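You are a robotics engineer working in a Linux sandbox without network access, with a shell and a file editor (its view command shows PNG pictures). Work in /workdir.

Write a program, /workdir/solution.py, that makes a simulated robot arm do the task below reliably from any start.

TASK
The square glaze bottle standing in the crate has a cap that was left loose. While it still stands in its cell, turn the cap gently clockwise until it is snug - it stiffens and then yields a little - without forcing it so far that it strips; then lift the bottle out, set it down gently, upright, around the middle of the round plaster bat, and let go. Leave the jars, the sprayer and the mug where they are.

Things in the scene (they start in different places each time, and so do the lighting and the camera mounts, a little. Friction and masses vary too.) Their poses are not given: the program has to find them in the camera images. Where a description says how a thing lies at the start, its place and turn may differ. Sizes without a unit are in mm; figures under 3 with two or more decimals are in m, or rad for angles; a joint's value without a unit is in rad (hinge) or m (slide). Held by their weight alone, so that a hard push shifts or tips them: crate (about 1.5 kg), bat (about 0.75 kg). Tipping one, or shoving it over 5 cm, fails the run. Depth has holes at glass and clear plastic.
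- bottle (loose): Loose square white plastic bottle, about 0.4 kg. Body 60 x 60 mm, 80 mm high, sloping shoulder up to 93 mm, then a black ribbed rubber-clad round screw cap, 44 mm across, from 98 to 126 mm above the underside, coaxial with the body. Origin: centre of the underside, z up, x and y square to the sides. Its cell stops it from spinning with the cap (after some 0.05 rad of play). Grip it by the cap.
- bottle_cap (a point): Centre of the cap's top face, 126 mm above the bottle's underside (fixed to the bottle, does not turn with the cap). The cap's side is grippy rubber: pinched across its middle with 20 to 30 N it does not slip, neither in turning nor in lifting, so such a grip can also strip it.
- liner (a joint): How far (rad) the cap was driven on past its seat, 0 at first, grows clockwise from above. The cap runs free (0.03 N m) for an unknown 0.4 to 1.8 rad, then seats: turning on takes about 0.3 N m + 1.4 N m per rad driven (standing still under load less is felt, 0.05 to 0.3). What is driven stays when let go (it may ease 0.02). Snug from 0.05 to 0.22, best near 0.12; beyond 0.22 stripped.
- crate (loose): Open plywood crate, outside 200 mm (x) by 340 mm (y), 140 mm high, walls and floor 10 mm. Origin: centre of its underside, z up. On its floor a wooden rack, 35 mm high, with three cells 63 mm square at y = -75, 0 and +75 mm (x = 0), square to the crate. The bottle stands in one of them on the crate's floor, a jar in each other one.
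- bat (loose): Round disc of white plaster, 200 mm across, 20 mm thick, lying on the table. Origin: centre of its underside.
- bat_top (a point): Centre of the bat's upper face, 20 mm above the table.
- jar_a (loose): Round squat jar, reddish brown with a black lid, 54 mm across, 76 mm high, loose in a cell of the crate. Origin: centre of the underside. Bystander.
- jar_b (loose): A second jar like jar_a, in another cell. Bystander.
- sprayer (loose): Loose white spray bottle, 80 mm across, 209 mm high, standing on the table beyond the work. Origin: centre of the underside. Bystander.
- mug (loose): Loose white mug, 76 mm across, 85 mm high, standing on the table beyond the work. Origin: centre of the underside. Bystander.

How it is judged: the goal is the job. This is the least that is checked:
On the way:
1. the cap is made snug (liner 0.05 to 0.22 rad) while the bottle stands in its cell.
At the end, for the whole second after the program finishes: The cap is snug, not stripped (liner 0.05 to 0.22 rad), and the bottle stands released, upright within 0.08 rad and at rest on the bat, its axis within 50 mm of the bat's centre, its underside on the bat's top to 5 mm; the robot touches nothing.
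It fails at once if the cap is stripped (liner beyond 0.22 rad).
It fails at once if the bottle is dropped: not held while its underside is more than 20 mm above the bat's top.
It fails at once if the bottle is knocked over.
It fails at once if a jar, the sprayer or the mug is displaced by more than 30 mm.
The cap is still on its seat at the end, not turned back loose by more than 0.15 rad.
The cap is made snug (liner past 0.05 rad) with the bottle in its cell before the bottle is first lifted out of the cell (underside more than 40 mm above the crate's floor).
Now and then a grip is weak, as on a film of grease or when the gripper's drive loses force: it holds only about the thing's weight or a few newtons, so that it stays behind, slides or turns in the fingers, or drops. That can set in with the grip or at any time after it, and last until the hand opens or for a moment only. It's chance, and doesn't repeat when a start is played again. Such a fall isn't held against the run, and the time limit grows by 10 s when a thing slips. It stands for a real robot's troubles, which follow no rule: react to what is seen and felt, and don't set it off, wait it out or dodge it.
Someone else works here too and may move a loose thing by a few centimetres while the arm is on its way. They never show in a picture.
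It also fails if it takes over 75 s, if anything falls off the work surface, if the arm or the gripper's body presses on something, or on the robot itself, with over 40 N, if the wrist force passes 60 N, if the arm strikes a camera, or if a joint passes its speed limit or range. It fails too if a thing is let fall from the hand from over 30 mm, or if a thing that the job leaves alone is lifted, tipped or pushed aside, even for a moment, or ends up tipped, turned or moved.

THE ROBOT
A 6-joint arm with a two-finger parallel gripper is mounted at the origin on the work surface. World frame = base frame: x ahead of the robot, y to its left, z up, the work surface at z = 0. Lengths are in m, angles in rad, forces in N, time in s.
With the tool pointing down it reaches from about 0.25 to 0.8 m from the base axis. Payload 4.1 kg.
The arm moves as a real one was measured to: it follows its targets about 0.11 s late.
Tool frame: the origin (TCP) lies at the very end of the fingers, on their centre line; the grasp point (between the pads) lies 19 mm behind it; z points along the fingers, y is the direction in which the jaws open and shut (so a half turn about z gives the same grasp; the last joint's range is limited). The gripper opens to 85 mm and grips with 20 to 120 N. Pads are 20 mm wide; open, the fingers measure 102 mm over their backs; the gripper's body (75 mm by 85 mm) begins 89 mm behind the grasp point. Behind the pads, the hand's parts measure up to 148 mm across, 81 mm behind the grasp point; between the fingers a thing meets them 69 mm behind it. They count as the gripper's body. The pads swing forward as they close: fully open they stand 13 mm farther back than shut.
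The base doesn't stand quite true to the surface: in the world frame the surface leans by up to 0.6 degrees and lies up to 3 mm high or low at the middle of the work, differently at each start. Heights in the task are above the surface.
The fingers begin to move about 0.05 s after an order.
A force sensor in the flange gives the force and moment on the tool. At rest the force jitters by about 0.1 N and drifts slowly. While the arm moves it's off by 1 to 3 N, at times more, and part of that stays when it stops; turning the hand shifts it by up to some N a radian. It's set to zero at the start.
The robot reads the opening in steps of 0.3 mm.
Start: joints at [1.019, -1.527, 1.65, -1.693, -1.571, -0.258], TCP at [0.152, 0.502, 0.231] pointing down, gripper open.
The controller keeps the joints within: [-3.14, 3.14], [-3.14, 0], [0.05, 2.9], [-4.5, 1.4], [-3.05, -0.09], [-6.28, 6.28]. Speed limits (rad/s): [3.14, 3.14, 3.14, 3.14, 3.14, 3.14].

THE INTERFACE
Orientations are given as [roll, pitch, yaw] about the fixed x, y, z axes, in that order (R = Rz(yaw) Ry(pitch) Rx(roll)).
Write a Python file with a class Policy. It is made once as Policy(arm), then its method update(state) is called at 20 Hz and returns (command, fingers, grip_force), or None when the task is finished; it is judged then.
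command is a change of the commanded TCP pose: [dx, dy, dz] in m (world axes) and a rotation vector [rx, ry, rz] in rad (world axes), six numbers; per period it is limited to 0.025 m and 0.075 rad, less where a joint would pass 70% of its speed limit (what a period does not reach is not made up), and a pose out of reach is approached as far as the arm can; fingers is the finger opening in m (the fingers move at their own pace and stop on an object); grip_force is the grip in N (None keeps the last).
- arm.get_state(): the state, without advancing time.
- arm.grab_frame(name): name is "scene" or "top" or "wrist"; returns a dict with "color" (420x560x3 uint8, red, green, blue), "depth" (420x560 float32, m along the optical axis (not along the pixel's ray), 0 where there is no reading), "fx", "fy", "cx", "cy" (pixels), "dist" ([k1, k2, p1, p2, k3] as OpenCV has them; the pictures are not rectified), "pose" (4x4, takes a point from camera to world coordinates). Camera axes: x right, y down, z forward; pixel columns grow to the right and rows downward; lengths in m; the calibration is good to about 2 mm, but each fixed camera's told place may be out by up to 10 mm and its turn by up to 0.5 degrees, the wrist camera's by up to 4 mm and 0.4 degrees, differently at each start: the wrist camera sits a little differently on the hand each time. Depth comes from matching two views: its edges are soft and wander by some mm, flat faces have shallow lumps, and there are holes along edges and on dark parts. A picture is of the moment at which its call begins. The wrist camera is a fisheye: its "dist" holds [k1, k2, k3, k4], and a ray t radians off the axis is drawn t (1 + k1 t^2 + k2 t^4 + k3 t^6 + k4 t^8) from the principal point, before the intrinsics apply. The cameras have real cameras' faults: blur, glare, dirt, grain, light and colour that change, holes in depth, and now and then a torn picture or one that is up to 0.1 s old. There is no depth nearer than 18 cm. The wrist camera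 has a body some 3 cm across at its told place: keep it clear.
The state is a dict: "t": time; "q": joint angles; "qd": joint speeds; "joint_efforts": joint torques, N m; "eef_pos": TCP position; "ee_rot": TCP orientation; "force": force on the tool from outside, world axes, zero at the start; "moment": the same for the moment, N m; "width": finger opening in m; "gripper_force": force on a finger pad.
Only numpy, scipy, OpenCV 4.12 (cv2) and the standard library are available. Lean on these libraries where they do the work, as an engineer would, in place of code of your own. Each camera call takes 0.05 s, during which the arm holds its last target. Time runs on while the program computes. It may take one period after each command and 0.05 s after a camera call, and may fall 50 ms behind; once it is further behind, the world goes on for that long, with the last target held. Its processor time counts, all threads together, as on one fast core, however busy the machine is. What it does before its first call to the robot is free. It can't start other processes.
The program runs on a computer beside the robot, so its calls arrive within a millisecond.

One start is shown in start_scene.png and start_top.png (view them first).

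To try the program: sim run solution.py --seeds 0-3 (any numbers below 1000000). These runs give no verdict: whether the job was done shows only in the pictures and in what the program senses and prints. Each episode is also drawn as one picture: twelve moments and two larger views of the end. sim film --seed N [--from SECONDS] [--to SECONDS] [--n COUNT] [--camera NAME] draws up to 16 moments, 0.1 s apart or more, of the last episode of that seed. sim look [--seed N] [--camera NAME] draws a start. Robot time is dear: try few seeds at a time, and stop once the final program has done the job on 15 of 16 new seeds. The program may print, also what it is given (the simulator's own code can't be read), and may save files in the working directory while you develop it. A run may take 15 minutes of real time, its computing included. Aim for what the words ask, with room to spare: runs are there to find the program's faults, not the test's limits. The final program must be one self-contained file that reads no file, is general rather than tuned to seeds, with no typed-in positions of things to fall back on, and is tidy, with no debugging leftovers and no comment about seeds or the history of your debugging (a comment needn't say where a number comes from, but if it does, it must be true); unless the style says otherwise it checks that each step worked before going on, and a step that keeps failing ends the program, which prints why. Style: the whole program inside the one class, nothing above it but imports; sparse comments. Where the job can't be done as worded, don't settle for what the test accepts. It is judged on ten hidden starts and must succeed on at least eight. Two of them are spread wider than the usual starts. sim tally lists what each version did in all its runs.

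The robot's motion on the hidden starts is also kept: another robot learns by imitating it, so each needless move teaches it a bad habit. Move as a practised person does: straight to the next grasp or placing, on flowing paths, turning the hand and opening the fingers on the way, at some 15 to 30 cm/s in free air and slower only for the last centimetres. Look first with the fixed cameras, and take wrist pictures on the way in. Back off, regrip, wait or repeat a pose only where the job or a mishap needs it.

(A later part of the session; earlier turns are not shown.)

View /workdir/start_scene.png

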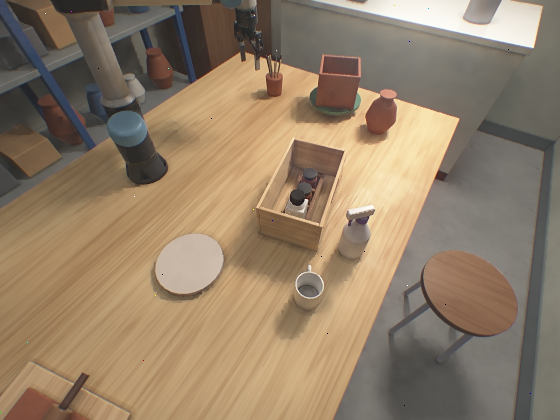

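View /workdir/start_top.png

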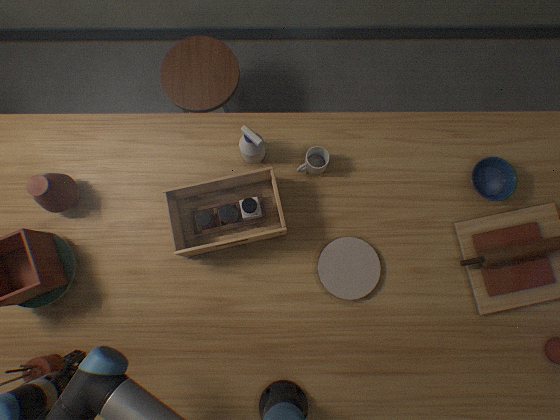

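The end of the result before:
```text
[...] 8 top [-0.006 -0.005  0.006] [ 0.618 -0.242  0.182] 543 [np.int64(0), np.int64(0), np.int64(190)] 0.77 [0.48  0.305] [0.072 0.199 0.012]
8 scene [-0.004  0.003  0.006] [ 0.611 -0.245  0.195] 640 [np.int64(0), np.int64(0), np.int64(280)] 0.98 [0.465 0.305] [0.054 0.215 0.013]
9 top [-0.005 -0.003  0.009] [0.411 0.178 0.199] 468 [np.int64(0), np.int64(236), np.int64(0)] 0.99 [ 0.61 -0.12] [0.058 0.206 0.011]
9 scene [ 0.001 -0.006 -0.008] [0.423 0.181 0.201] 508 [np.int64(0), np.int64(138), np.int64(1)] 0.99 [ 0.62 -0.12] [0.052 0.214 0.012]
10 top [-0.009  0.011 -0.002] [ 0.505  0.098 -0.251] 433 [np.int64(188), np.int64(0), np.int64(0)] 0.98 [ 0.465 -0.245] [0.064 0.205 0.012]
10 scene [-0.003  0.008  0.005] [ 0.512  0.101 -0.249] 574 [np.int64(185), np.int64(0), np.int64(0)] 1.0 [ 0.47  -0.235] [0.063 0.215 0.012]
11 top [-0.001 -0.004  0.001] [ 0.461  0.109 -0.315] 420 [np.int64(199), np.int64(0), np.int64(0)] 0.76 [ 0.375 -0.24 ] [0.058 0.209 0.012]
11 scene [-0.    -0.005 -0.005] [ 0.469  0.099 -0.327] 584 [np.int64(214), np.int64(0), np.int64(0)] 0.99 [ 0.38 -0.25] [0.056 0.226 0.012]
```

```bash
cd /workdir; mkdir -p log; cat perc.py > proto.py; cat >> proto.py <<'E'

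    def update(self, st):
        import pickle,os
        self.st=st
        if not hasattr(self,'gen'):
            self.gen=self.run(); self.cmd=st['eef_pos'].copy(); self.log=[]; self.fr=[]; self.w=.085; self.ph=''
        out=next(self.gen,None)
        self.log.append((self.ph,st,out))
        if out is None:
            pickle.dump((self.log,self.fr),open(f'/workdir/log/p_{self.tag}.pkl','wb'))
        return out
    def go(self,p,dyaw=0,f=25):
        d=p-self.cmd; n=np.linalg.norm(d)
        if n>.024: d*=.024/n
        self.cmd=self.cmd+d
        return np.r_[d,0,0,dyaw],self.w,f
    def snap(self):
        f=self.arm.grab_frame('wrist'); self.fr.append((self.ph,self.st,f)); return f
    def line(self,p,v,every=0):
        p0=self.cmd.copy(); n=max(2,int(np.linalg.norm(p-p0)/v/.05*1.5))
        for i in range(1,n+1):
            if every and i%every==0 and i>n*.55: self.snap()
            s=i/n; yield self.go(p0+(p-p0)*s*s*(3-2*s))
    def run(self):
        self.snap()
        pts=self.levelled('top',self.arm.grab_frame('top'))
        c,_=self.find_crate(pts); cells,n=self.cells(pts,c); cap=cells[np.argmax(n)]; bat=self.find_bat(pts)[1]
        self.tag=f'{cap[0]:.3f}'; print(self.tag,cap,bat)
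        self.ph='app'
        yield from self.line(np.r_[cap,.2],.25,4)
        for i in range(5): yield self.go(self.cmd)
        f=self.snap(); P=self.cloud('wrist',f)
        P=P[(np.linalg.norm(P[:,:2]-cap,axis=1)<.06)&(P[:,2]>.122)&(P[:,2]<.15)]
        z=np.median(P[:,2]); P=P[abs(P[:,2]-z)<.004]; cap=(np.percentile(P[:,:2],3,axis=0)+np.percentile(P[:,:2],97,axis=0))/2
        print(cap,z,len(P)); self.ph='down'
        yield from self.line(np.r_[cap,.16],.1)
        self.snap()
        yield from self.line(np.r_[cap,z-.027],.1)
        for i in range(5): yield self.go(self.cmd)
        self.snap(); self.ph='close'; self.w=.0
        for i in range(20): yield self.go(self.cmd)
        self.snap(); self.ph='turn'; m0=self.st['moment'][2]
        for i in range(200):
            if self.st['moment'][2]-m0>.2: break
            yield self.go(self.cmd,-.02)
        self.ph='snug'
        for i in range(100):
            if self.st['moment'][2]-m0>.47: break
            yield self.go(self.cmd,-.005)
        self.ph='hold'
        for i in range(12): yield self.go(self.cmd)
        self.snap(); self.ph='lift'; z0=self.cmd[2]
        yield from self.line(self.cmd+[0,0,.16],.15,5)
        self.ph='carry'
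        yield from self.line(np.r_[bat,self.cmd[2]],.25,5)
        self.ph='low'
        yield from self.line(np.r_[bat,z0+.022],.15,5)
        for i in range(5): yield self.go(self.cmd)
        self.ph='touch'; f0=self.st['force'][2]
        for i in range(60):
            if self.st['force'][2]-f0>3: break
            yield self.go(self.cmd-[0,0,.0006])
        self.ph='rest'
        for i in range(8): yield self.go(self.cmd)
        self.ph='open';self.w=.085
        for i in range(12): yield self.go(self.cmd)
        yield from self.line(self.cmd+[0,0,.07],.15)
        self.snap()
E
sim run proto.py --seeds 0-2; ls pics log
```

```text
seed 0: ran (20.55 s)
  peaks (forces smoothed over 0.04 s; joint_speed as a share of its limit): {'wrist_N': 16.73, 'joint_speed': 0.18}
  printed:
    0.521 [0.5205498 0.0657741] [ 0.575 -0.21 ]
    [0.5164225 0.0638712] 0.14032719 2669
seed 1: ran (22.07 s, 0.07 s of it while the program computed)
  peaks (forces smoothed over 0.04 s; joint_speed as a share of its limit): {'wrist_N': 12.54, 'joint_speed': 0.2}
  printed:
    0.564 [ 0.56407657 -0.16432945] [0.41 0.24]
    [ 0.56983256 -0.17750031] 0.13586557 1936
seed 2: ran (23.0 s)
  peaks (forces smoothed over 0.04 s; joint_speed as a share of its limit): {'wrist_N': 11.76, 'joint_speed': 0.14}; upsets: ['bat was moved 19 mm at 17.7 s']
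  printed:
    0.612 [0.61229285 0.28932993] [ 0.545 -0.16 ]
    [0.6070842  0.28854656] 0.13543941 2612
seed 0 drawn, picture: /workdir/pics/film_15_0.png
seed 1 drawn, picture: /workdir/pics/film_15_1.png
seed 2 drawn, picture: /workdir/pics/film_15_2.png
3 run
log:
p_0.521.pkl
p_0.564.pkl
p_0.612.pkl

pics:
f.png
film_15_0.png
film_15_1.png
film_15_2.png
h.png
scene_all.png
top_all.png
```

View /workdir/pics/film_15_0.png

```bash
cd /workdir; cat > l.py <<'E'
import pickle,sys,numpy as np
np.set_printoptions(precision=3,suppress=True,linewidth=200)
log,fr=pickle.load(open(sys.argv[1],'rb'))
for i,(ph,s,o) in enumerate(log):
    if ph in sys.argv[2].split(',') and (ph not in('turn','lift','carry','app') or i%3==0):
        print(ph,f"{s['t']:.2f}",(s['eef_pos']*1000).round(1),f"yaw {s['ee_rot'][2]:.3f}",s['force'].round(1),s['moment'],f"w {s['width']*1000:.1f} g {s['gripper_force']:.1f}")
E
python3 l.py log/p_0.521.pkl app,close,turn,snug,hold,lift,carry,touch,rest,open
cat > v3.py <<'E'
import pickle,sys,numpy as np,cv2,glob
rows=[]
for fn in sorted(glob.glob('log/p_*')):
    log,fr=pickle.load(open(fn,'rb'))
    print([f[0] for f in fr])
    ph=[f[0] for f in fr]; a=ph.index('down'); 
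    idx=[a-5,a-1,a,a+1,a+2,ph.index('carry'),ph.index('low'),len(ph)-2]
    im=[fr[i][2]['color'][...,::-1] for i in idx]
    dp=[]
    for i in idx:
        z=fr[i][2]['depth'];c=cv2.applyColorMap(np.clip((z-.15)/.35*255,0,255).astype(np.uint8),cv2.COLORMAP_TURBO);c[z==0]=0;dp.append(c)
    rows.append(np.vstack([np.hstack(im[:4]),np.hstack(dp[:4]),np.hstack(im[4:]),np.hstack(dp[4:])]))
for i,r in enumerate(rows): cv2.imwrite(f'pics/w{i}.png',cv2.resize(r,None,fx=.8,fy=.8))
E
python3 v3.py
```

View /workdir/pics/w0.png

View /workdir/pics/w2.png

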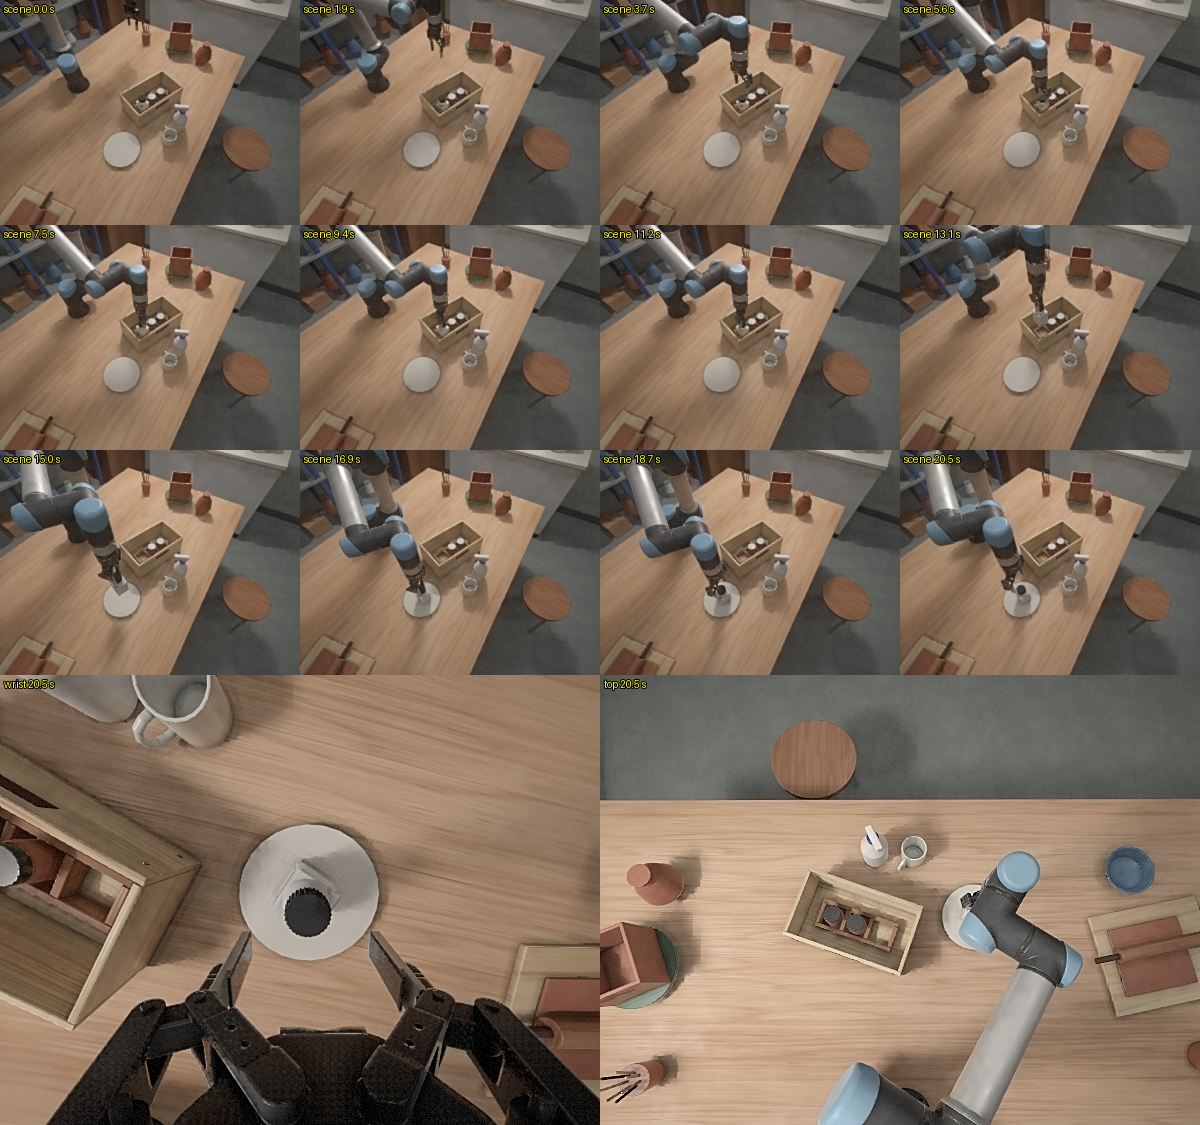

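```text
app 0.00 [152.  502.5 231.2] yaw 1.277 [0. 0. 0.] [-0.    -0.001  0.001] w 85.3 g 0.0
app 0.25 [152.5 502.  231.1] yaw 1.277 [-0.6 -0.1 -0.3] [0.022 0.029 0.012] w 85.1 g 0.0
app 0.40 [155.8 497.9 230.8] yaw 1.277 [-0.7  0.4  0.3] [0.048 0.051 0.018] w 85.1 g 0.0
app 0.55 [163.  489.6 230.2] yaw 1.277 [-0.9  0.7 -0.7] [0.052 0.035 0.012] w 85.1 g 0.0
app 0.70 [173.5 477.1 229.4] yaw 1.277 [-1.4  0.6 -0.4] [ 0.026  0.051 -0.007] w 85.1 g 0.0
app 0.85 [187.1 461.1 228.2] yaw 1.277 [-0.  0. -0.] [ 0.041  0.02  -0.017] w 85.1 g 0.0
app 1.00 [203.4 441.8 226.9] yaw 1.277 [-0.8  0.8 -0.9] [0.04  0.04  0.012] w 85.1 g 0.0
app 1.15 [221.9 419.9 225.3] yaw 1.277 [-0.2  0.4 -0.4] [ 0.002  0.039 -0.012] w 85.1 g 0.0
app 1.30 [242.4 395.7 223.6] yaw 1.277 [-1.5  0.6 -0.3] [ 0.029  0.052 -0.   ] w 85.1 g 0.0
app 1.45 [264.4 369.7 221.7] yaw 1.277 [-0.7 -0.2 -0.6] [ 0.022  0.033 -0.003] w 85.1 g 0.0
app 1.60 [287.5 342.3 219.8] yaw 1.277 [-0.4  1.7 -0.8] [ 0.042  0.008 -0.005] w 85.1 g 0.0
app 1.75 [311.4 314.  217.7] yaw 1.277 [-0.7  1.4 -1.2] [ 0.033  0.035 -0.024] w 85.1 g 0.0
app 1.90 [335.7 285.3 215.7] yaw 1.277 [-0.1 -0.1 -0.3] [-0.013  0.028  0.006] w 85.1 g 0.0
app 2.05 [360.  256.5 213.6] yaw 1.277 [ 0.6  0.2 -0.3] [0.01  0.001 0.016] w 85.1 g 0.0
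app 2.25 [384.8 227.  211.5] yaw 1.277 [-1.1  0.9  0.4] [0.061 0.076 0.   ] w 85.1 g 0.0
app 2.45 [409.3 197.8 209.4] yaw 1.277 [-1.4  2.  -0.4] [0.134 0.122 0.008] w 85.1 g 0.0
app 2.65 [433.7 168.9 207.3] yaw 1.276 [-0.4  0.6 -0.7] [0.022 0.032 0.001] w 85.1 g 0.0
app 2.80 [449.9 149.7 206.1] yaw 1.277 [ 0.   0.1 -1. ] [0.011 0.034 0.009] w 85.1 g 0.0
app 3.00 [469.  127.  204.4] yaw 1.277 [-0.8 -0.3 -0.4] [ 0.054  0.042 -0.005] w 85.1 g 0.0
app 3.20 [486.2 106.6 202.9] yaw 1.277 [-1.4  0.7 -0.4] [0.08  0.087 0.002] w 85.1 g 0.0
app 3.40 [501.   88.9 201.6] yaw 1.277 [-1.2  0.6 -0. ] [0.02  0.055 0.002] w 85.1 g 0.0
app 3.55 [509.3  79.2 201. ] yaw 1.277 [-0.6  0.3 -0.8] [ 0.001  0.027 -0.021] w 85.1 g 0.0
app 3.75 [516.7  70.3 200.3] yaw 1.277 [-0.6  0.9 -1.3] [ 0.018 -0.001 -0.006] w 85.1 g 0.0
app 3.95 [520.2  66.1 200. ] yaw 1.277 [-0.9  0.6 -0.3] [-0.017  0.044 -0.005] w 85.1 g 0.0
app 4.10 [520.5  65.8 200. ] yaw 1.277 [-1.   0.9 -0.1] [ 0.028  0.039 -0.026] w 85.1 g 0.0
close 5.80 [516.4  63.9 113.3] yaw 1.277 [-0.2  0.2 -0.2] [ 0.006  0.024 -0.005] w 85.1 g 0.0
close 5.90 [516.4  63.9 113.3] yaw 1.277 [-0.1  0.2  0. ] [ 0.002  0.019 -0.017] w 85.1 g 0.0
close 5.95 [516.4  63.9 113.3] yaw 1.277 [ 0.1  0.  -0.4] [ 0.014 -0.003  0.001] w 79.2 g 0.0
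close 6.00 [516.4  63.9 113.3] yaw 1.277 [ 0.2  0.1 -0.1] [ 0.023 -0.009  0.001] w 71.7 g 0.0
close 6.05 [516.4  63.9 113.3] yaw 1.277 [-0.2 -0.  -0.1] [ 0.014  0.008 -0.025] w 64.0 g 0.0
close 6.10 [516.4  63.9 113.3] yaw 1.277 [-0.1  0.4 -0. ] [ 0.013  0.003 -0.006] w 56.5 g 0.0
close 6.15 [516.4  63.9 113.3] yaw 1.277 [ 0.1  0.  -0.3] [0.013 0.007 0.002] w 49.1 g 0.0
close 6.20 [516.4  63.9 113.4] yaw 1.277 [-5.4  1.1 16.5] [0.342 1.721 0.01 ] w 42.1 g 26.6
close 6.25 [516.4  63.9 113.6] yaw 1.277 [-3.4  0.3  6.1] [0.139 1.1   0.006] w 42.1 g 24.5
close 6.30 [516.4  63.9 113.6] yaw 1.277 [-3.3  0.2  5.8] [ 0.117  1.066 -0.009] w 42.1 g 24.5
close 6.35 [516.4  63.9 113.6] yaw 1.277 [-3.1  0.3  6. ] [0.138 1.06  0.009] w 42.1 g 24.5
close 6.40 [516.4  63.9 113.6] yaw 1.277 [-3.2  0.1  5.7] [ 0.123  1.062 -0.001] w 42.1 g 24.5
close 6.45 [516.4  63.9 113.6] yaw 1.277 [-3.2  0.3  5.8] [0.13  1.063 0.009] w 42.1 g 24.5
close 6.50 [516.4  63.9 113.6] yaw 1.277 [-3.   0.4  5.8] [0.149 1.045 0.018] w 42.1 g 24.5
close 6.55 [516.4  63.9 113.6] yaw 1.277 [-3.1  0.2  5.8] [0.132 1.076 0.01 ] w 42.1 g 24.5
close 6.60 [516.4  63.9 113.6] yaw 1.277 [-3.1  0.2  5.9] [0.131 1.064 0.013] w 42.1 g 24.5
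close 6.65 [516.4  63.9 113.6] yaw 1.277 [-3.2  0.2  5.6] [0.126 1.045 0.015] w 42.1 g 24.5
close 6.70 [516.4  63.9 113.6] yaw 1.277 [-3.2  0.3  5.8] [0.136 1.059 0.01 ] w 42.1 g 24.5
close 6.75 [516.4  63.9 113.6] yaw 1.277 [-2.9  0.4  6.1] [ 0.139  1.057 -0.004] w 42.1 g 24.5
close 6.80 [516.4  63.9 113.6] yaw 1.277 [-3.1  0.4  6. ] [0.125 1.056 0.01 ] w 42.1 g 24.5
turn 7.00 [516.4  63.9 113.6] yaw 1.269 [-3.8  0.7  5.7] [0.153 1.124 0.047] w 42.1 g 24.5
turn 7.15 [516.4  63.9 113.6] yaw 1.218 [-4.3  0.7  7.5] [0.217 1.354 0.041] w 42.1 g 24.5
turn 7.30 [516.3  64.  113.6] yaw 1.159 [-4.4 -0.1  7.1] [0.248 1.578 0.048] w 42.1 g 24.6
turn 7.45 [516.2  64.  113.6] yaw 1.099 [-4.6  0.4  7.5] [0.337 1.82  0.042] w 42.1 g 24.6
turn 7.60 [516.2  64.  113.6] yaw 1.039 [-4.8  1.2  8.3] [0.458 2.017 0.046] w 42.1 g 24.6
turn 7.75 [516.2  64.1 113.6] yaw 0.979 [-5.5  1.4  8.9] [0.543 2.181 0.034] w 42.1 g 24.7
turn 7.90 [516.1  64.1 113.6] yaw 0.919 [-5.6  1.8  9.8] [0.64  2.338 0.042] w 42.1 g 24.7
turn 8.05 [516.1  64.2 113.6] yaw 0.859 [-5.3  2.1  9.8] [0.748 2.437 0.034] w 42.1 g 24.7
turn 8.20 [516.1  64.2 113.6] yaw 0.799 [-5.9  1.3 10.9] [0.827 2.537 0.055] w 42.1 g 24.7
turn 8.35 [516.1  64.2 113.7] yaw 0.739 [-6.1  0.7 11.4] [0.95  2.614 0.052] w 42.1 g 24.7
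turn 8.50 [516.1  64.3 113.7] yaw 0.679 [-5.2  2.2 11.2] [1.094 2.666 0.023] w 42.1 g 24.8
turn 8.65 [516.1  64.3 113.7] yaw 0.619 [-5.8  1.1 11.5] [1.201 2.728 0.045] w 42.1 g 24.9
turn 8.80 [516.1  64.4 113.7] yaw 0.559 [-5.   2.  11.7] [1.327 2.681 0.03 ] w 42.1 g 24.9
turn 8.95 [516.1  64.4 113.7] yaw 0.500 [-6.5  1.3 12.2] [1.43  2.78  0.048] w 42.1 g 25.0
turn 9.10 [516.1  64.5 113.7] yaw 0.440 [-5.5  2.1 12. ] [1.565 2.749 0.035] w 42.1 g 25.0
snug 9.25 [516.1  64.5 113.8] yaw 0.380 [-4.5  2.1 13.1] [1.689 2.57  0.221] w 42.1 g 25.0
snug 9.30 [516.2  64.6 113.8] yaw 0.360 [-4.   1.9 12.4] [1.715 2.537 0.322] w 42.1 g 25.0
snug 9.35 [516.2  64.6 113.8] yaw 0.346 [-3.3  2.3 12.2] [1.761 2.548 0.334] w 42.1 g 25.0
snug 9.40 [516.2  64.6 113.8] yaw 0.337 [-4.1  2.1 12.1] [1.765 2.542 0.348] w 42.1 g 25.0
snug 9.45 [516.2  64.6 113.8] yaw 0.330 [-4.5  2.1 12.2] [1.774 2.561 0.359] w 42.1 g 25.0
snug 9.50 [516.2  64.6 113.8] yaw 0.324 [-4.1  2.1 11.8] [1.765 2.548 0.36 ] w 42.1 g 25.0
snug 9.55 [516.2  64.6 113.8] yaw 0.319 [-4.2  1.9 12.2] [1.787 2.561 0.378] w 42.1 g 25.0
snug 9.60 [516.2  64.6 113.8] yaw 0.314 [-4.1  1.7 12.7] [1.802 2.536 0.369] w 42.1 g 25.0
snug 9.65 [516.2  64.6 113.8] yaw 0.309 [-4.4  1.2 12.7] [1.801 2.552 0.393] w 42.1 g 25.0
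snug 9.70 [516.2  64.7 113.8] yaw 0.304 [-4.2  1.3 12.5] [1.803 2.556 0.402] w 42.1 g 25.0
snug 9.75 [516.2  64.7 113.8] yaw 0.299 [-4.3  1.2 12.5] [1.844 2.531 0.387] w 42.1 g 25.0
snug 9.80 [516.2  64.7 113.8] yaw 0.294 [-4.   1.8 12.6] [1.847 2.558 0.38 ] w 42.1 g 25.0
snug 9.85 [516.2  64.7 113.8] yaw 0.289 [-3.6  1.9 13.3] [1.859 2.521 0.39 ] w 42.1 g 25.0
snug 9.90 [516.2  64.7 113.8] yaw 0.284 [-4.3  2.  13.2] [1.873 2.52  0.411] w 42.1 g 25.0
snug 9.95 [516.2  64.7 113.8] yaw 0.279 [-4.1  1.7 13.5] [1.876 2.538 0.416] w 42.1 g 25.0
snug 10.00 [516.2  64.7 113.8] yaw 0.274 [-4.3  1.4 12.9] [1.869 2.545 0.423] w 42.1 g 25.0
snug 10.05 [516.2  64.7 113.8] yaw 0.269 [-4.6  2.3 12.7] [1.92  2.554 0.423] w 42.1 g 25.0
snug 10.10 [516.2  64.7 113.8] yaw 0.264 [-3.9  2.5 13.5] [1.957 2.504 0.456] w 42.1 g 25.0
snug 10.15 [516.2  64.7 113.8] yaw 0.259 [-3.4  2.8 13.1] [1.96  2.486 0.434] w 42.1 g 25.0
snug 10.20 [516.2  64.7 113.8] yaw 0.254 [-3.9  2.3 12.7] [1.981 2.526 0.457] w 42.1 g 25.0
snug 10.25 [516.2  64.7 113.8] yaw 0.249 [-4.   2.2 13. ] [1.981 2.508 0.444] w 42.1 g 25.0
snug 10.30 [516.2  64.7 113.8] yaw 0.244 [-3.5  1.9 13. ] [1.988 2.495 0.453] w 42.1 g 25.0
hold 10.35 [516.2  64.7 113.8] yaw 0.239 [-3.8  1.9 12.9] [2.003 2.481 0.482] w 42.1 g 25.0
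hold 10.40 [516.2  64.7 113.8] yaw 0.234 [-3.8  2.6 12.9] [2.028 2.486 0.472] w 42.1 g 25.0
hold 10.45 [516.2  64.7 113.8] yaw 0.231 [-3.8  2.8 12.6] [2.025 2.491 0.471] w 42.1 g 25.0
hold 10.50 [516.2  64.7 113.8] yaw 0.229 [-3.7  2.9 12.9] [2.037 2.489 0.484] w 42.1 g 25.0
hold 10.55 [516.2  64.7 113.8] yaw 0.229 [-3.7  2.9 12.8] [2.037 2.476 0.484] w 42.1 g 25.0
hold 10.60 [516.2  64.7 113.8] yaw 0.228 [-3.5  2.9 13.1] [2.036 2.501 0.49 ] w 42.1 g 25.0
hold 10.65 [516.2  64.7 113.8] yaw 0.228 [-3.7  2.8 13. ] [2.035 2.481 0.477] w 42.1 g 25.0
hold 10.70 [516.2  64.7 113.8] yaw 0.228 [-3.6  2.8 12.8] [2.047 2.478 0.475] w 42.1 g 25.0
hold 10.75 [516.2  64.7 113.8] yaw 0.228 [-4.1  2.9 12.8] [2.031 2.472 0.479] w 42.1 g 25.0
hold 10.80 [516.2  64.7 113.8] yaw 0.228 [-3.8  2.8 12.7] [2.055 2.49  0.488] w 42.1 g 25.0
hold 10.85 [516.2  64.7 113.8] yaw 0.228 [-3.8  2.8 12.8] [2.056 2.482 0.482] w 42.1 g 25.0
hold 10.90 [516.2  64.7 113.8] yaw 0.228 [-3.7  2.9 13.1] [2.052 2.492 0.465] w 42.1 g 25.0
lift 11.10 [516.1  64.7 113.9] yaw 0.228 [-2.2  2.   8. ] [1.932 1.986 0.43 ] w 42.1 g 24.7
lift 11.25 [515.7  64.2 117. ] yaw 0.227 [ 2.5 -2.7 -6.1] [0.369 0.533 0.046] w 41.9 g 26.1
lift 11.40 [515.8  64.1 127.5] yaw 0.227 [ 3.3 -3.1 -6. ] [0.287 0.426 0.027] w 41.9 g 26.1
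lift 11.55 [515.9  64.1 143.3] yaw 0.227 [ 3.4 -2.8 -6.1] [ 0.214  0.314 -0.003] w 41.9 g 26.1
lift 11.70 [516.2  63.9 163. ] yaw 0.227 [ 4.7 -4.5 -5.1] [-0.214 -0.113 -0.049] w 41.9 g 26.2
lift 11.85 [516.3  63.9 184.7] yaw 0.227 [ 4.3 -4.6 -4.8] [-0.157 -0.124 -0.061] w 41.9 g 26.2
lift 12.05 [516.5  63.9 212.1] yaw 0.227 [ 4.7 -3.8 -5.1] [-0.159 -0.234 -0.041] w 41.9 g 26.2
lift 12.20 [516.2  63.9 228.6] yaw 0.227 [ 4.7 -3.9 -4.1] [-0.127 -0.154 -0.029] w 41.9 g 26.2
lift 12.40 [516.3  63.9 248.9] yaw 0.227 [ 3.8 -3.7 -6.4] [-0.143 -0.08  -0.062] w 41.9 g 26.2
lift 12.55 [516.3  63.9 261.7] yaw 0.227 [ 4.7 -3.5 -3.9] [-0.143 -0.151 -0.039] w 41.9 g 26.2
carry 12.75 [516.3  63.9 270.8] yaw 0.227 [ 4.2 -3.6 -4. ] [-0.113 -0.135 -0.05 ] w 41.9 g 26.2
carry 12.90 [516.6  62.5 272.8] yaw 0.227 [ 4.5 -3.1 -4.7] [ 0.008 -0.122 -0.053] w 41.9 g 26.2
carry 13.05 [518.7  52.5 273. ] yaw 0.227 [ 4.8 -3.  -4.3] [ 0.037 -0.116 -0.048] w 41.9 g 26.2
carry 13.20 [523.1  32.4 273. ] yaw 0.227 [ 4.3 -3.3 -4.3] [-0.017 -0.095 -0.046] w 41.9 g 26.2
carry 13.35 [529.1   4.4 273. ] yaw 0.227 [ 5.4 -3.2 -4.1] [-0.034 -0.141 -0.043] w 41.9 g 26.2
carry 13.50 [536.3 -29.  273. ] yaw 0.227 [ 4.5 -2.7 -4.3] [-0.05  -0.138 -0.057] w 41.9 g 26.2
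carry 13.65 [544.2 -65.5 273. ] yaw 0.227 [ 3.8 -3.4 -5.3] [-0.115 -0.118 -0.05 ] w 41.9 g 26.2
carry 13.85 [ 552.7 -106.1  272.8] yaw 0.227 [ 3.7 -1.6 -3.4] [ 0.172 -0.078 -0.038] w 41.9 g 26.2
carry 14.00 [ 559.6 -137.5  273. ] yaw 0.227 [ 5.4 -3.2 -4.1] [-0.145 -0.172 -0.058] w 41.9 g 26.2
carry 14.20 [ 566.2 -169.1  272.9] yaw 0.227 [ 4.1 -3.  -4.9] [-0.075 -0.109 -0.043] w 41.9 g 26.2
carry 14.40 [ 571.8 -196.   272.8] yaw 0.226 [ 5.2 -5.3 -4.5] [-0.251 -0.136 -0.056] w 41.9 g 26.2
touch 16.30 [ 574.8 -209.8  134.9] yaw 0.227 [ 4.6 -4.1 -4.2] [-0.121 -0.127 -0.044] w 41.9 g 26.2
touch 16.35 [ 574.8 -209.8  134.9] yaw 0.227 [ 4.3 -3.9 -3.8] [-0.136 -0.12  -0.03 ] w 41.9 g 26.2
touch 16.40 [ 574.8 -209.9  134.7] yaw 0.227 [ 4.1 -4.2 -4.1] [-0.144 -0.134 -0.055] w 41.9 g 26.2
touch 16.45 [ 574.8 -209.9  134.3] yaw 0.227 [ 4.8 -3.9 -4.3] [-0.126 -0.142 -0.053] w 41.9 g 26.2
touch 16.50 [ 574.8 -209.9  133.7] yaw 0.227 [ 5.2 -3.6 -4.6] [-0.117 -0.159 -0.041] w 41.9 g 26.2
touch 16.55 [ 574.8 -209.9  133.1] yaw 0.227 [ 5.  -3.3 -4.2] [-0.116 -0.147 -0.044] w 41.9 g 26.2
touch 16.60 [ 574.8 -209.9  132.5] yaw 0.227 [ 4.9 -3.7 -4.1] [-0.134 -0.153 -0.06 ] w 41.9 g 26.2
touch 16.65 [ 574.8 -209.9  131.9] yaw 0.227 [ 4.5 -3.4 -4.3] [-0.131 -0.143 -0.045] w 41.9 g 26.2
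touch 16.70 [ 574.8 -209.9  131.3] yaw 0.227 [ 4.2 -3.5 -4.4] [-0.109 -0.116 -0.024] w 41.9 g 26.2
touch 16.75 [ 574.8 -209.9  130.7] yaw 0.227 [ 4.2 -3.4 -4.4] [-0.116 -0.114 -0.053] w 41.9 g 26.2
touch 16.80 [ 574.8 -209.8  130.1] yaw 0.227 [ 4.9 -3.9 -4.7] [-0.129 -0.142 -0.044] w 41.9 g 26.2
touch 16.85 [ 574.8 -209.9  129.5] yaw 0.227 [ 4.7 -3.6 -4. ] [-0.117 -0.135 -0.057] w 41.9 g 26.2
touch 16.90 [ 574.8 -209.9  128.9] yaw 0.227 [ 5.5 -4.2 -4.1] [-0.141 -0.155 -0.054] w 41.9 g 26.2
touch 16.95 [ 574.8 -209.9  128.3] yaw 0.227 [ 4.9 -4.8 -4.6] [-0.151 -0.142 -0.054] w 41.9 g 26.2
touch 17.00 [ 574.8 -209.8  127.7] yaw 0.227 [ 4.9 -4.7 -4.1] [-0.149 -0.155 -0.046] w 41.9 g 26.2
touch 17.05 [ 574.8 -209.9  127.1] yaw 0.227 [ 5.  -4.2 -3.5] [-0.119 -0.147 -0.055] w 41.9 g 26.2
touch 17.10 [ 574.8 -209.9  126.5] yaw 0.227 [ 5.1 -3.7 -3.6] [-0.118 -0.149 -0.06 ] w 41.9 g 26.2
touch 17.15 [ 574.8 -209.8  125.9] yaw 0.227 [ 4.2 -4.1 -3.9] [-0.144 -0.137 -0.055] w 41.9 g 26.2
touch 17.20 [ 574.8 -209.9  125.3] yaw 0.227 [ 4.7 -4.1 -4.2] [-0.123 -0.129 -0.046] w 41.9 g 26.2
touch 17.25 [ 574.8 -209.9  124.7] yaw 0.227 [ 4.  -4.1 -4.2] [-0.14  -0.139 -0.038] w 41.9 g 26.2
touch 17.30 [ 574.8 -209.9  124.1] yaw 0.227 [ 4.5 -4.3 -4.4] [-0.141 -0.145 -0.047] w 41.9 g 26.2
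touch 17.35 [ 574.8 -209.8  123.5] yaw 0.227 [ 4.8 -4.5 -4.4] [-0.149 -0.13  -0.047] w 41.9 g 26.2
touch 17.40 [ 574.8 -209.8  122.9] yaw 0.227 [ 4.4 -4.7 -4.3] [-0.157 -0.144 -0.053] w 41.9 g 26.2
touch 17.45 [ 574.8 -209.8  122.3] yaw 0.227 [ 4.6 -4.8 -1.4] [-0.131 -0.315 -0.043] w 41.9 g 26.5
rest 17.50 [ 575.1 -209.9  122.1] yaw 0.227 [ 4.2 -4.4  3.7] [ 0.157 -0.099 -0.049] w 41.9 g 26.8
rest 17.55 [ 575.2 -210.   121.9] yaw 0.227 [ 1.7 -2.9  9.3] [ 0.56   0.678 -0.054] w 41.9 g 27.2
rest 17.60 [ 575.2 -210.   121.9] yaw 0.227 [ 0.7 -2.7 10.6] [ 0.675  0.897 -0.047] w 41.9 g 27.4
rest 17.65 [ 575.2 -210.   121.9] yaw 0.227 [ 0.4 -2.6 10.8] [ 0.708  0.957 -0.034] w 41.9 g 27.4
rest 17.70 [ 575.3 -210.   121.9] yaw 0.227 [ 0.4 -2.3 11.1] [ 0.731  0.986 -0.053] w 41.9 g 27.4
rest 17.75 [ 575.3 -210.   121.9] yaw 0.227 [ 0.3 -2.3 11. ] [ 0.733  0.996 -0.034] w 41.9 g 27.4
rest 17.80 [ 575.3 -210.   121.9] yaw 0.227 [ 0.2 -1.9 11.2] [ 0.72   0.991 -0.035] w 41.9 g 27.4
rest 17.85 [ 575.3 -210.   121.9] yaw 0.227 [ 0.1 -2.1 10.8] [ 0.722  0.997 -0.04 ] w 41.9 g 27.4
open 17.90 [ 575.3 -210.   121.9] yaw 0.227 [ 0.2 -2.2 11.3] [ 0.728  0.989 -0.039] w 41.9 g 27.4
open 17.95 [ 575.3 -210.   121.9] yaw 0.227 [ 0.2 -2.2 11.1] [ 0.726  0.998 -0.055] w 41.9 g 27.4
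open 18.00 [ 575.1 -210.   121.4] yaw 0.227 [ 4.3 -4.2 -0.1] [-0.157 -0.137 -0.034] w 47.8 g 0.0
open 18.05 [ 575.  -210.   121.1] yaw 0.227 [ 4.9 -4.3  0.2] [-0.14  -0.152 -0.047] w 55.3 g 0.0
open 18.10 [ 575. -210.  121.] yaw 0.227 [ 4.9 -4.3  0.2] [-0.141 -0.155 -0.065] w 63.0 g 0.0
open 18.15 [ 575.  -210.   120.9] yaw 0.227 [ 5.1 -4.2  0.3] [-0.131 -0.146 -0.046] w 70.4 g 0.0
open 18.20 [ 575.  -210.   120.9] yaw 0.227 [ 4.9 -4.1  0.1] [-0.139 -0.154 -0.044] w 77.9 g 0.0
open 18.25 [ 575.  -210.   120.9] yaw 0.227 [ 4.7 -4.3  0.4] [-0.125 -0.144 -0.045] w 84.3 g 0.0
open 18.30 [ 575.  -210.   120.9] yaw 0.227 [ 5.2 -4.3  0.1] [-0.148 -0.155 -0.04 ] w 85.1 g 0.0
open 18.35 [ 575.  -210.   120.9] yaw 0.227 [ 4.9 -4.3 -0.1] [-0.162 -0.15  -0.053] w 85.1 g 0.0
open 18.40 [ 575.  -210.   120.9] yaw 0.227 [ 5.1 -4.3 -0.1] [-0.153 -0.152 -0.048] w 85.1 g 0.0
open 18.45 [ 575.  -210.   120.9] yaw 0.227 [ 4.7 -4.4  0. ] [-0.143 -0.141 -0.044] w 85.1 g 0.0
open 18.50 [ 575.  -210.   120.9] yaw 0.227 [ 4.8 -4.5  0.1] [-0.162 -0.147 -0.056] w 85.1 g 0.0
open 18.55 [ 575. -210.  121.] yaw 0.227 [ 4.9 -4.1 -0.1] [-0.136 -0.136 -0.049] w 85.1 g 0.0
open 18.60 [ 574.9 -210.   121.3] yaw 0.227 [ 4.5 -4.3 -0.6] [-0.156 -0.151 -0.054] w 85.1 g 0.0
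open 18.65 [ 574.9 -209.9  122.7] yaw 0.227 [ 4.4 -3.5 -1.4] [-0.139 -0.152 -0.05 ] w 85.1 g 0.0
open 18.70 [ 574.8 -209.9  125.4] yaw 0.227 [ 4.9 -4.5 -1.7] [-0.159 -0.14  -0.045] w 85.1 g 0.0
open 18.75 [ 574.9 -209.9  129.5] yaw 0.227 [ 4.6 -4.2 -1.2] [-0.142 -0.135 -0.045] w 85.1 g 0.0
open 18.80 [ 574.9 -209.9  134.8] yaw 0.227 [ 4.3 -3.7 -0.9] [-0.169 -0.136 -0.035] w 85.1 g 0.0
open 18.85 [ 574.9 -210.   141.1] yaw 0.227 [ 4.9 -4.4 -1.2] [-0.171 -0.166 -0.066] w 85.1 g 0.0
open 18.90 [ 575. -210.  148.] yaw 0.227 [ 5.3 -3.8 -1.3] [-0.138 -0.172 -0.044] w 85.1 g 0.0
open 18.95 [ 575.  -210.   155.2] yaw 0.227 [ 4.9 -4.  -1.3] [-0.171 -0.164 -0.047] w 85.1 g 0.0
open 19.00 [ 575.1 -210.   162.5] yaw 0.227 [ 4.2 -5.  -0.4] [-0.15  -0.134 -0.041] w 85.1 g 0.0
open 19.05 [ 575.1 -210.1  169.5] yaw 0.227 [ 5.3 -4.4 -0.7] [-0.14  -0.18  -0.043] w 85.1 g 0.0
open 19.10 [ 575.1 -210.1  175.9] yaw 0.227 [ 4.5 -3.3  0.3] [-0.102 -0.147 -0.036] w 85.1 g 0.0
open 19.15 [ 575.2 -210.1  181.5] yaw 0.227 [ 4.8 -4.6 -0.1] [-0.145 -0.158 -0.052] w 85.1 g 0.0
open 19.20 [ 575.2 -210.1  185.8] yaw 0.227 [ 4.4 -3.7  0.6] [-0.118 -0.153 -0.05 ] w 85.1 g 0.0
['', 'app', 'app', 'app', 'app', 'app', 'app', 'app', 'app', 'app', 'down', 'down', 'close', 'hold', 'lift', 'lift', 'lift', 'carry', 'carry', 'carry', 'low', 'low', 'low', 'open']
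['', 'app', 'app', 'app', 'app', 'app', 'app', 'app', 'app', 'app', 'app', 'app', 'app', 'down', 'down', 'close', 'hold', 'lift', 'lift', 'lift', 'carry', 'carry', 'carry', 'carry', 'carry', 'low', 'low', 'low', 'open']
['', 'app', 'app', 'app', 'app', 'app', 'app', 'app', 'app', 'down', 'down', 'close', 'hold', 'lift', 'lift', 'lift', 'carry', 'carry', 'carry', 'carry', 'carry', 'low', 'low', 'low', 'open']
```

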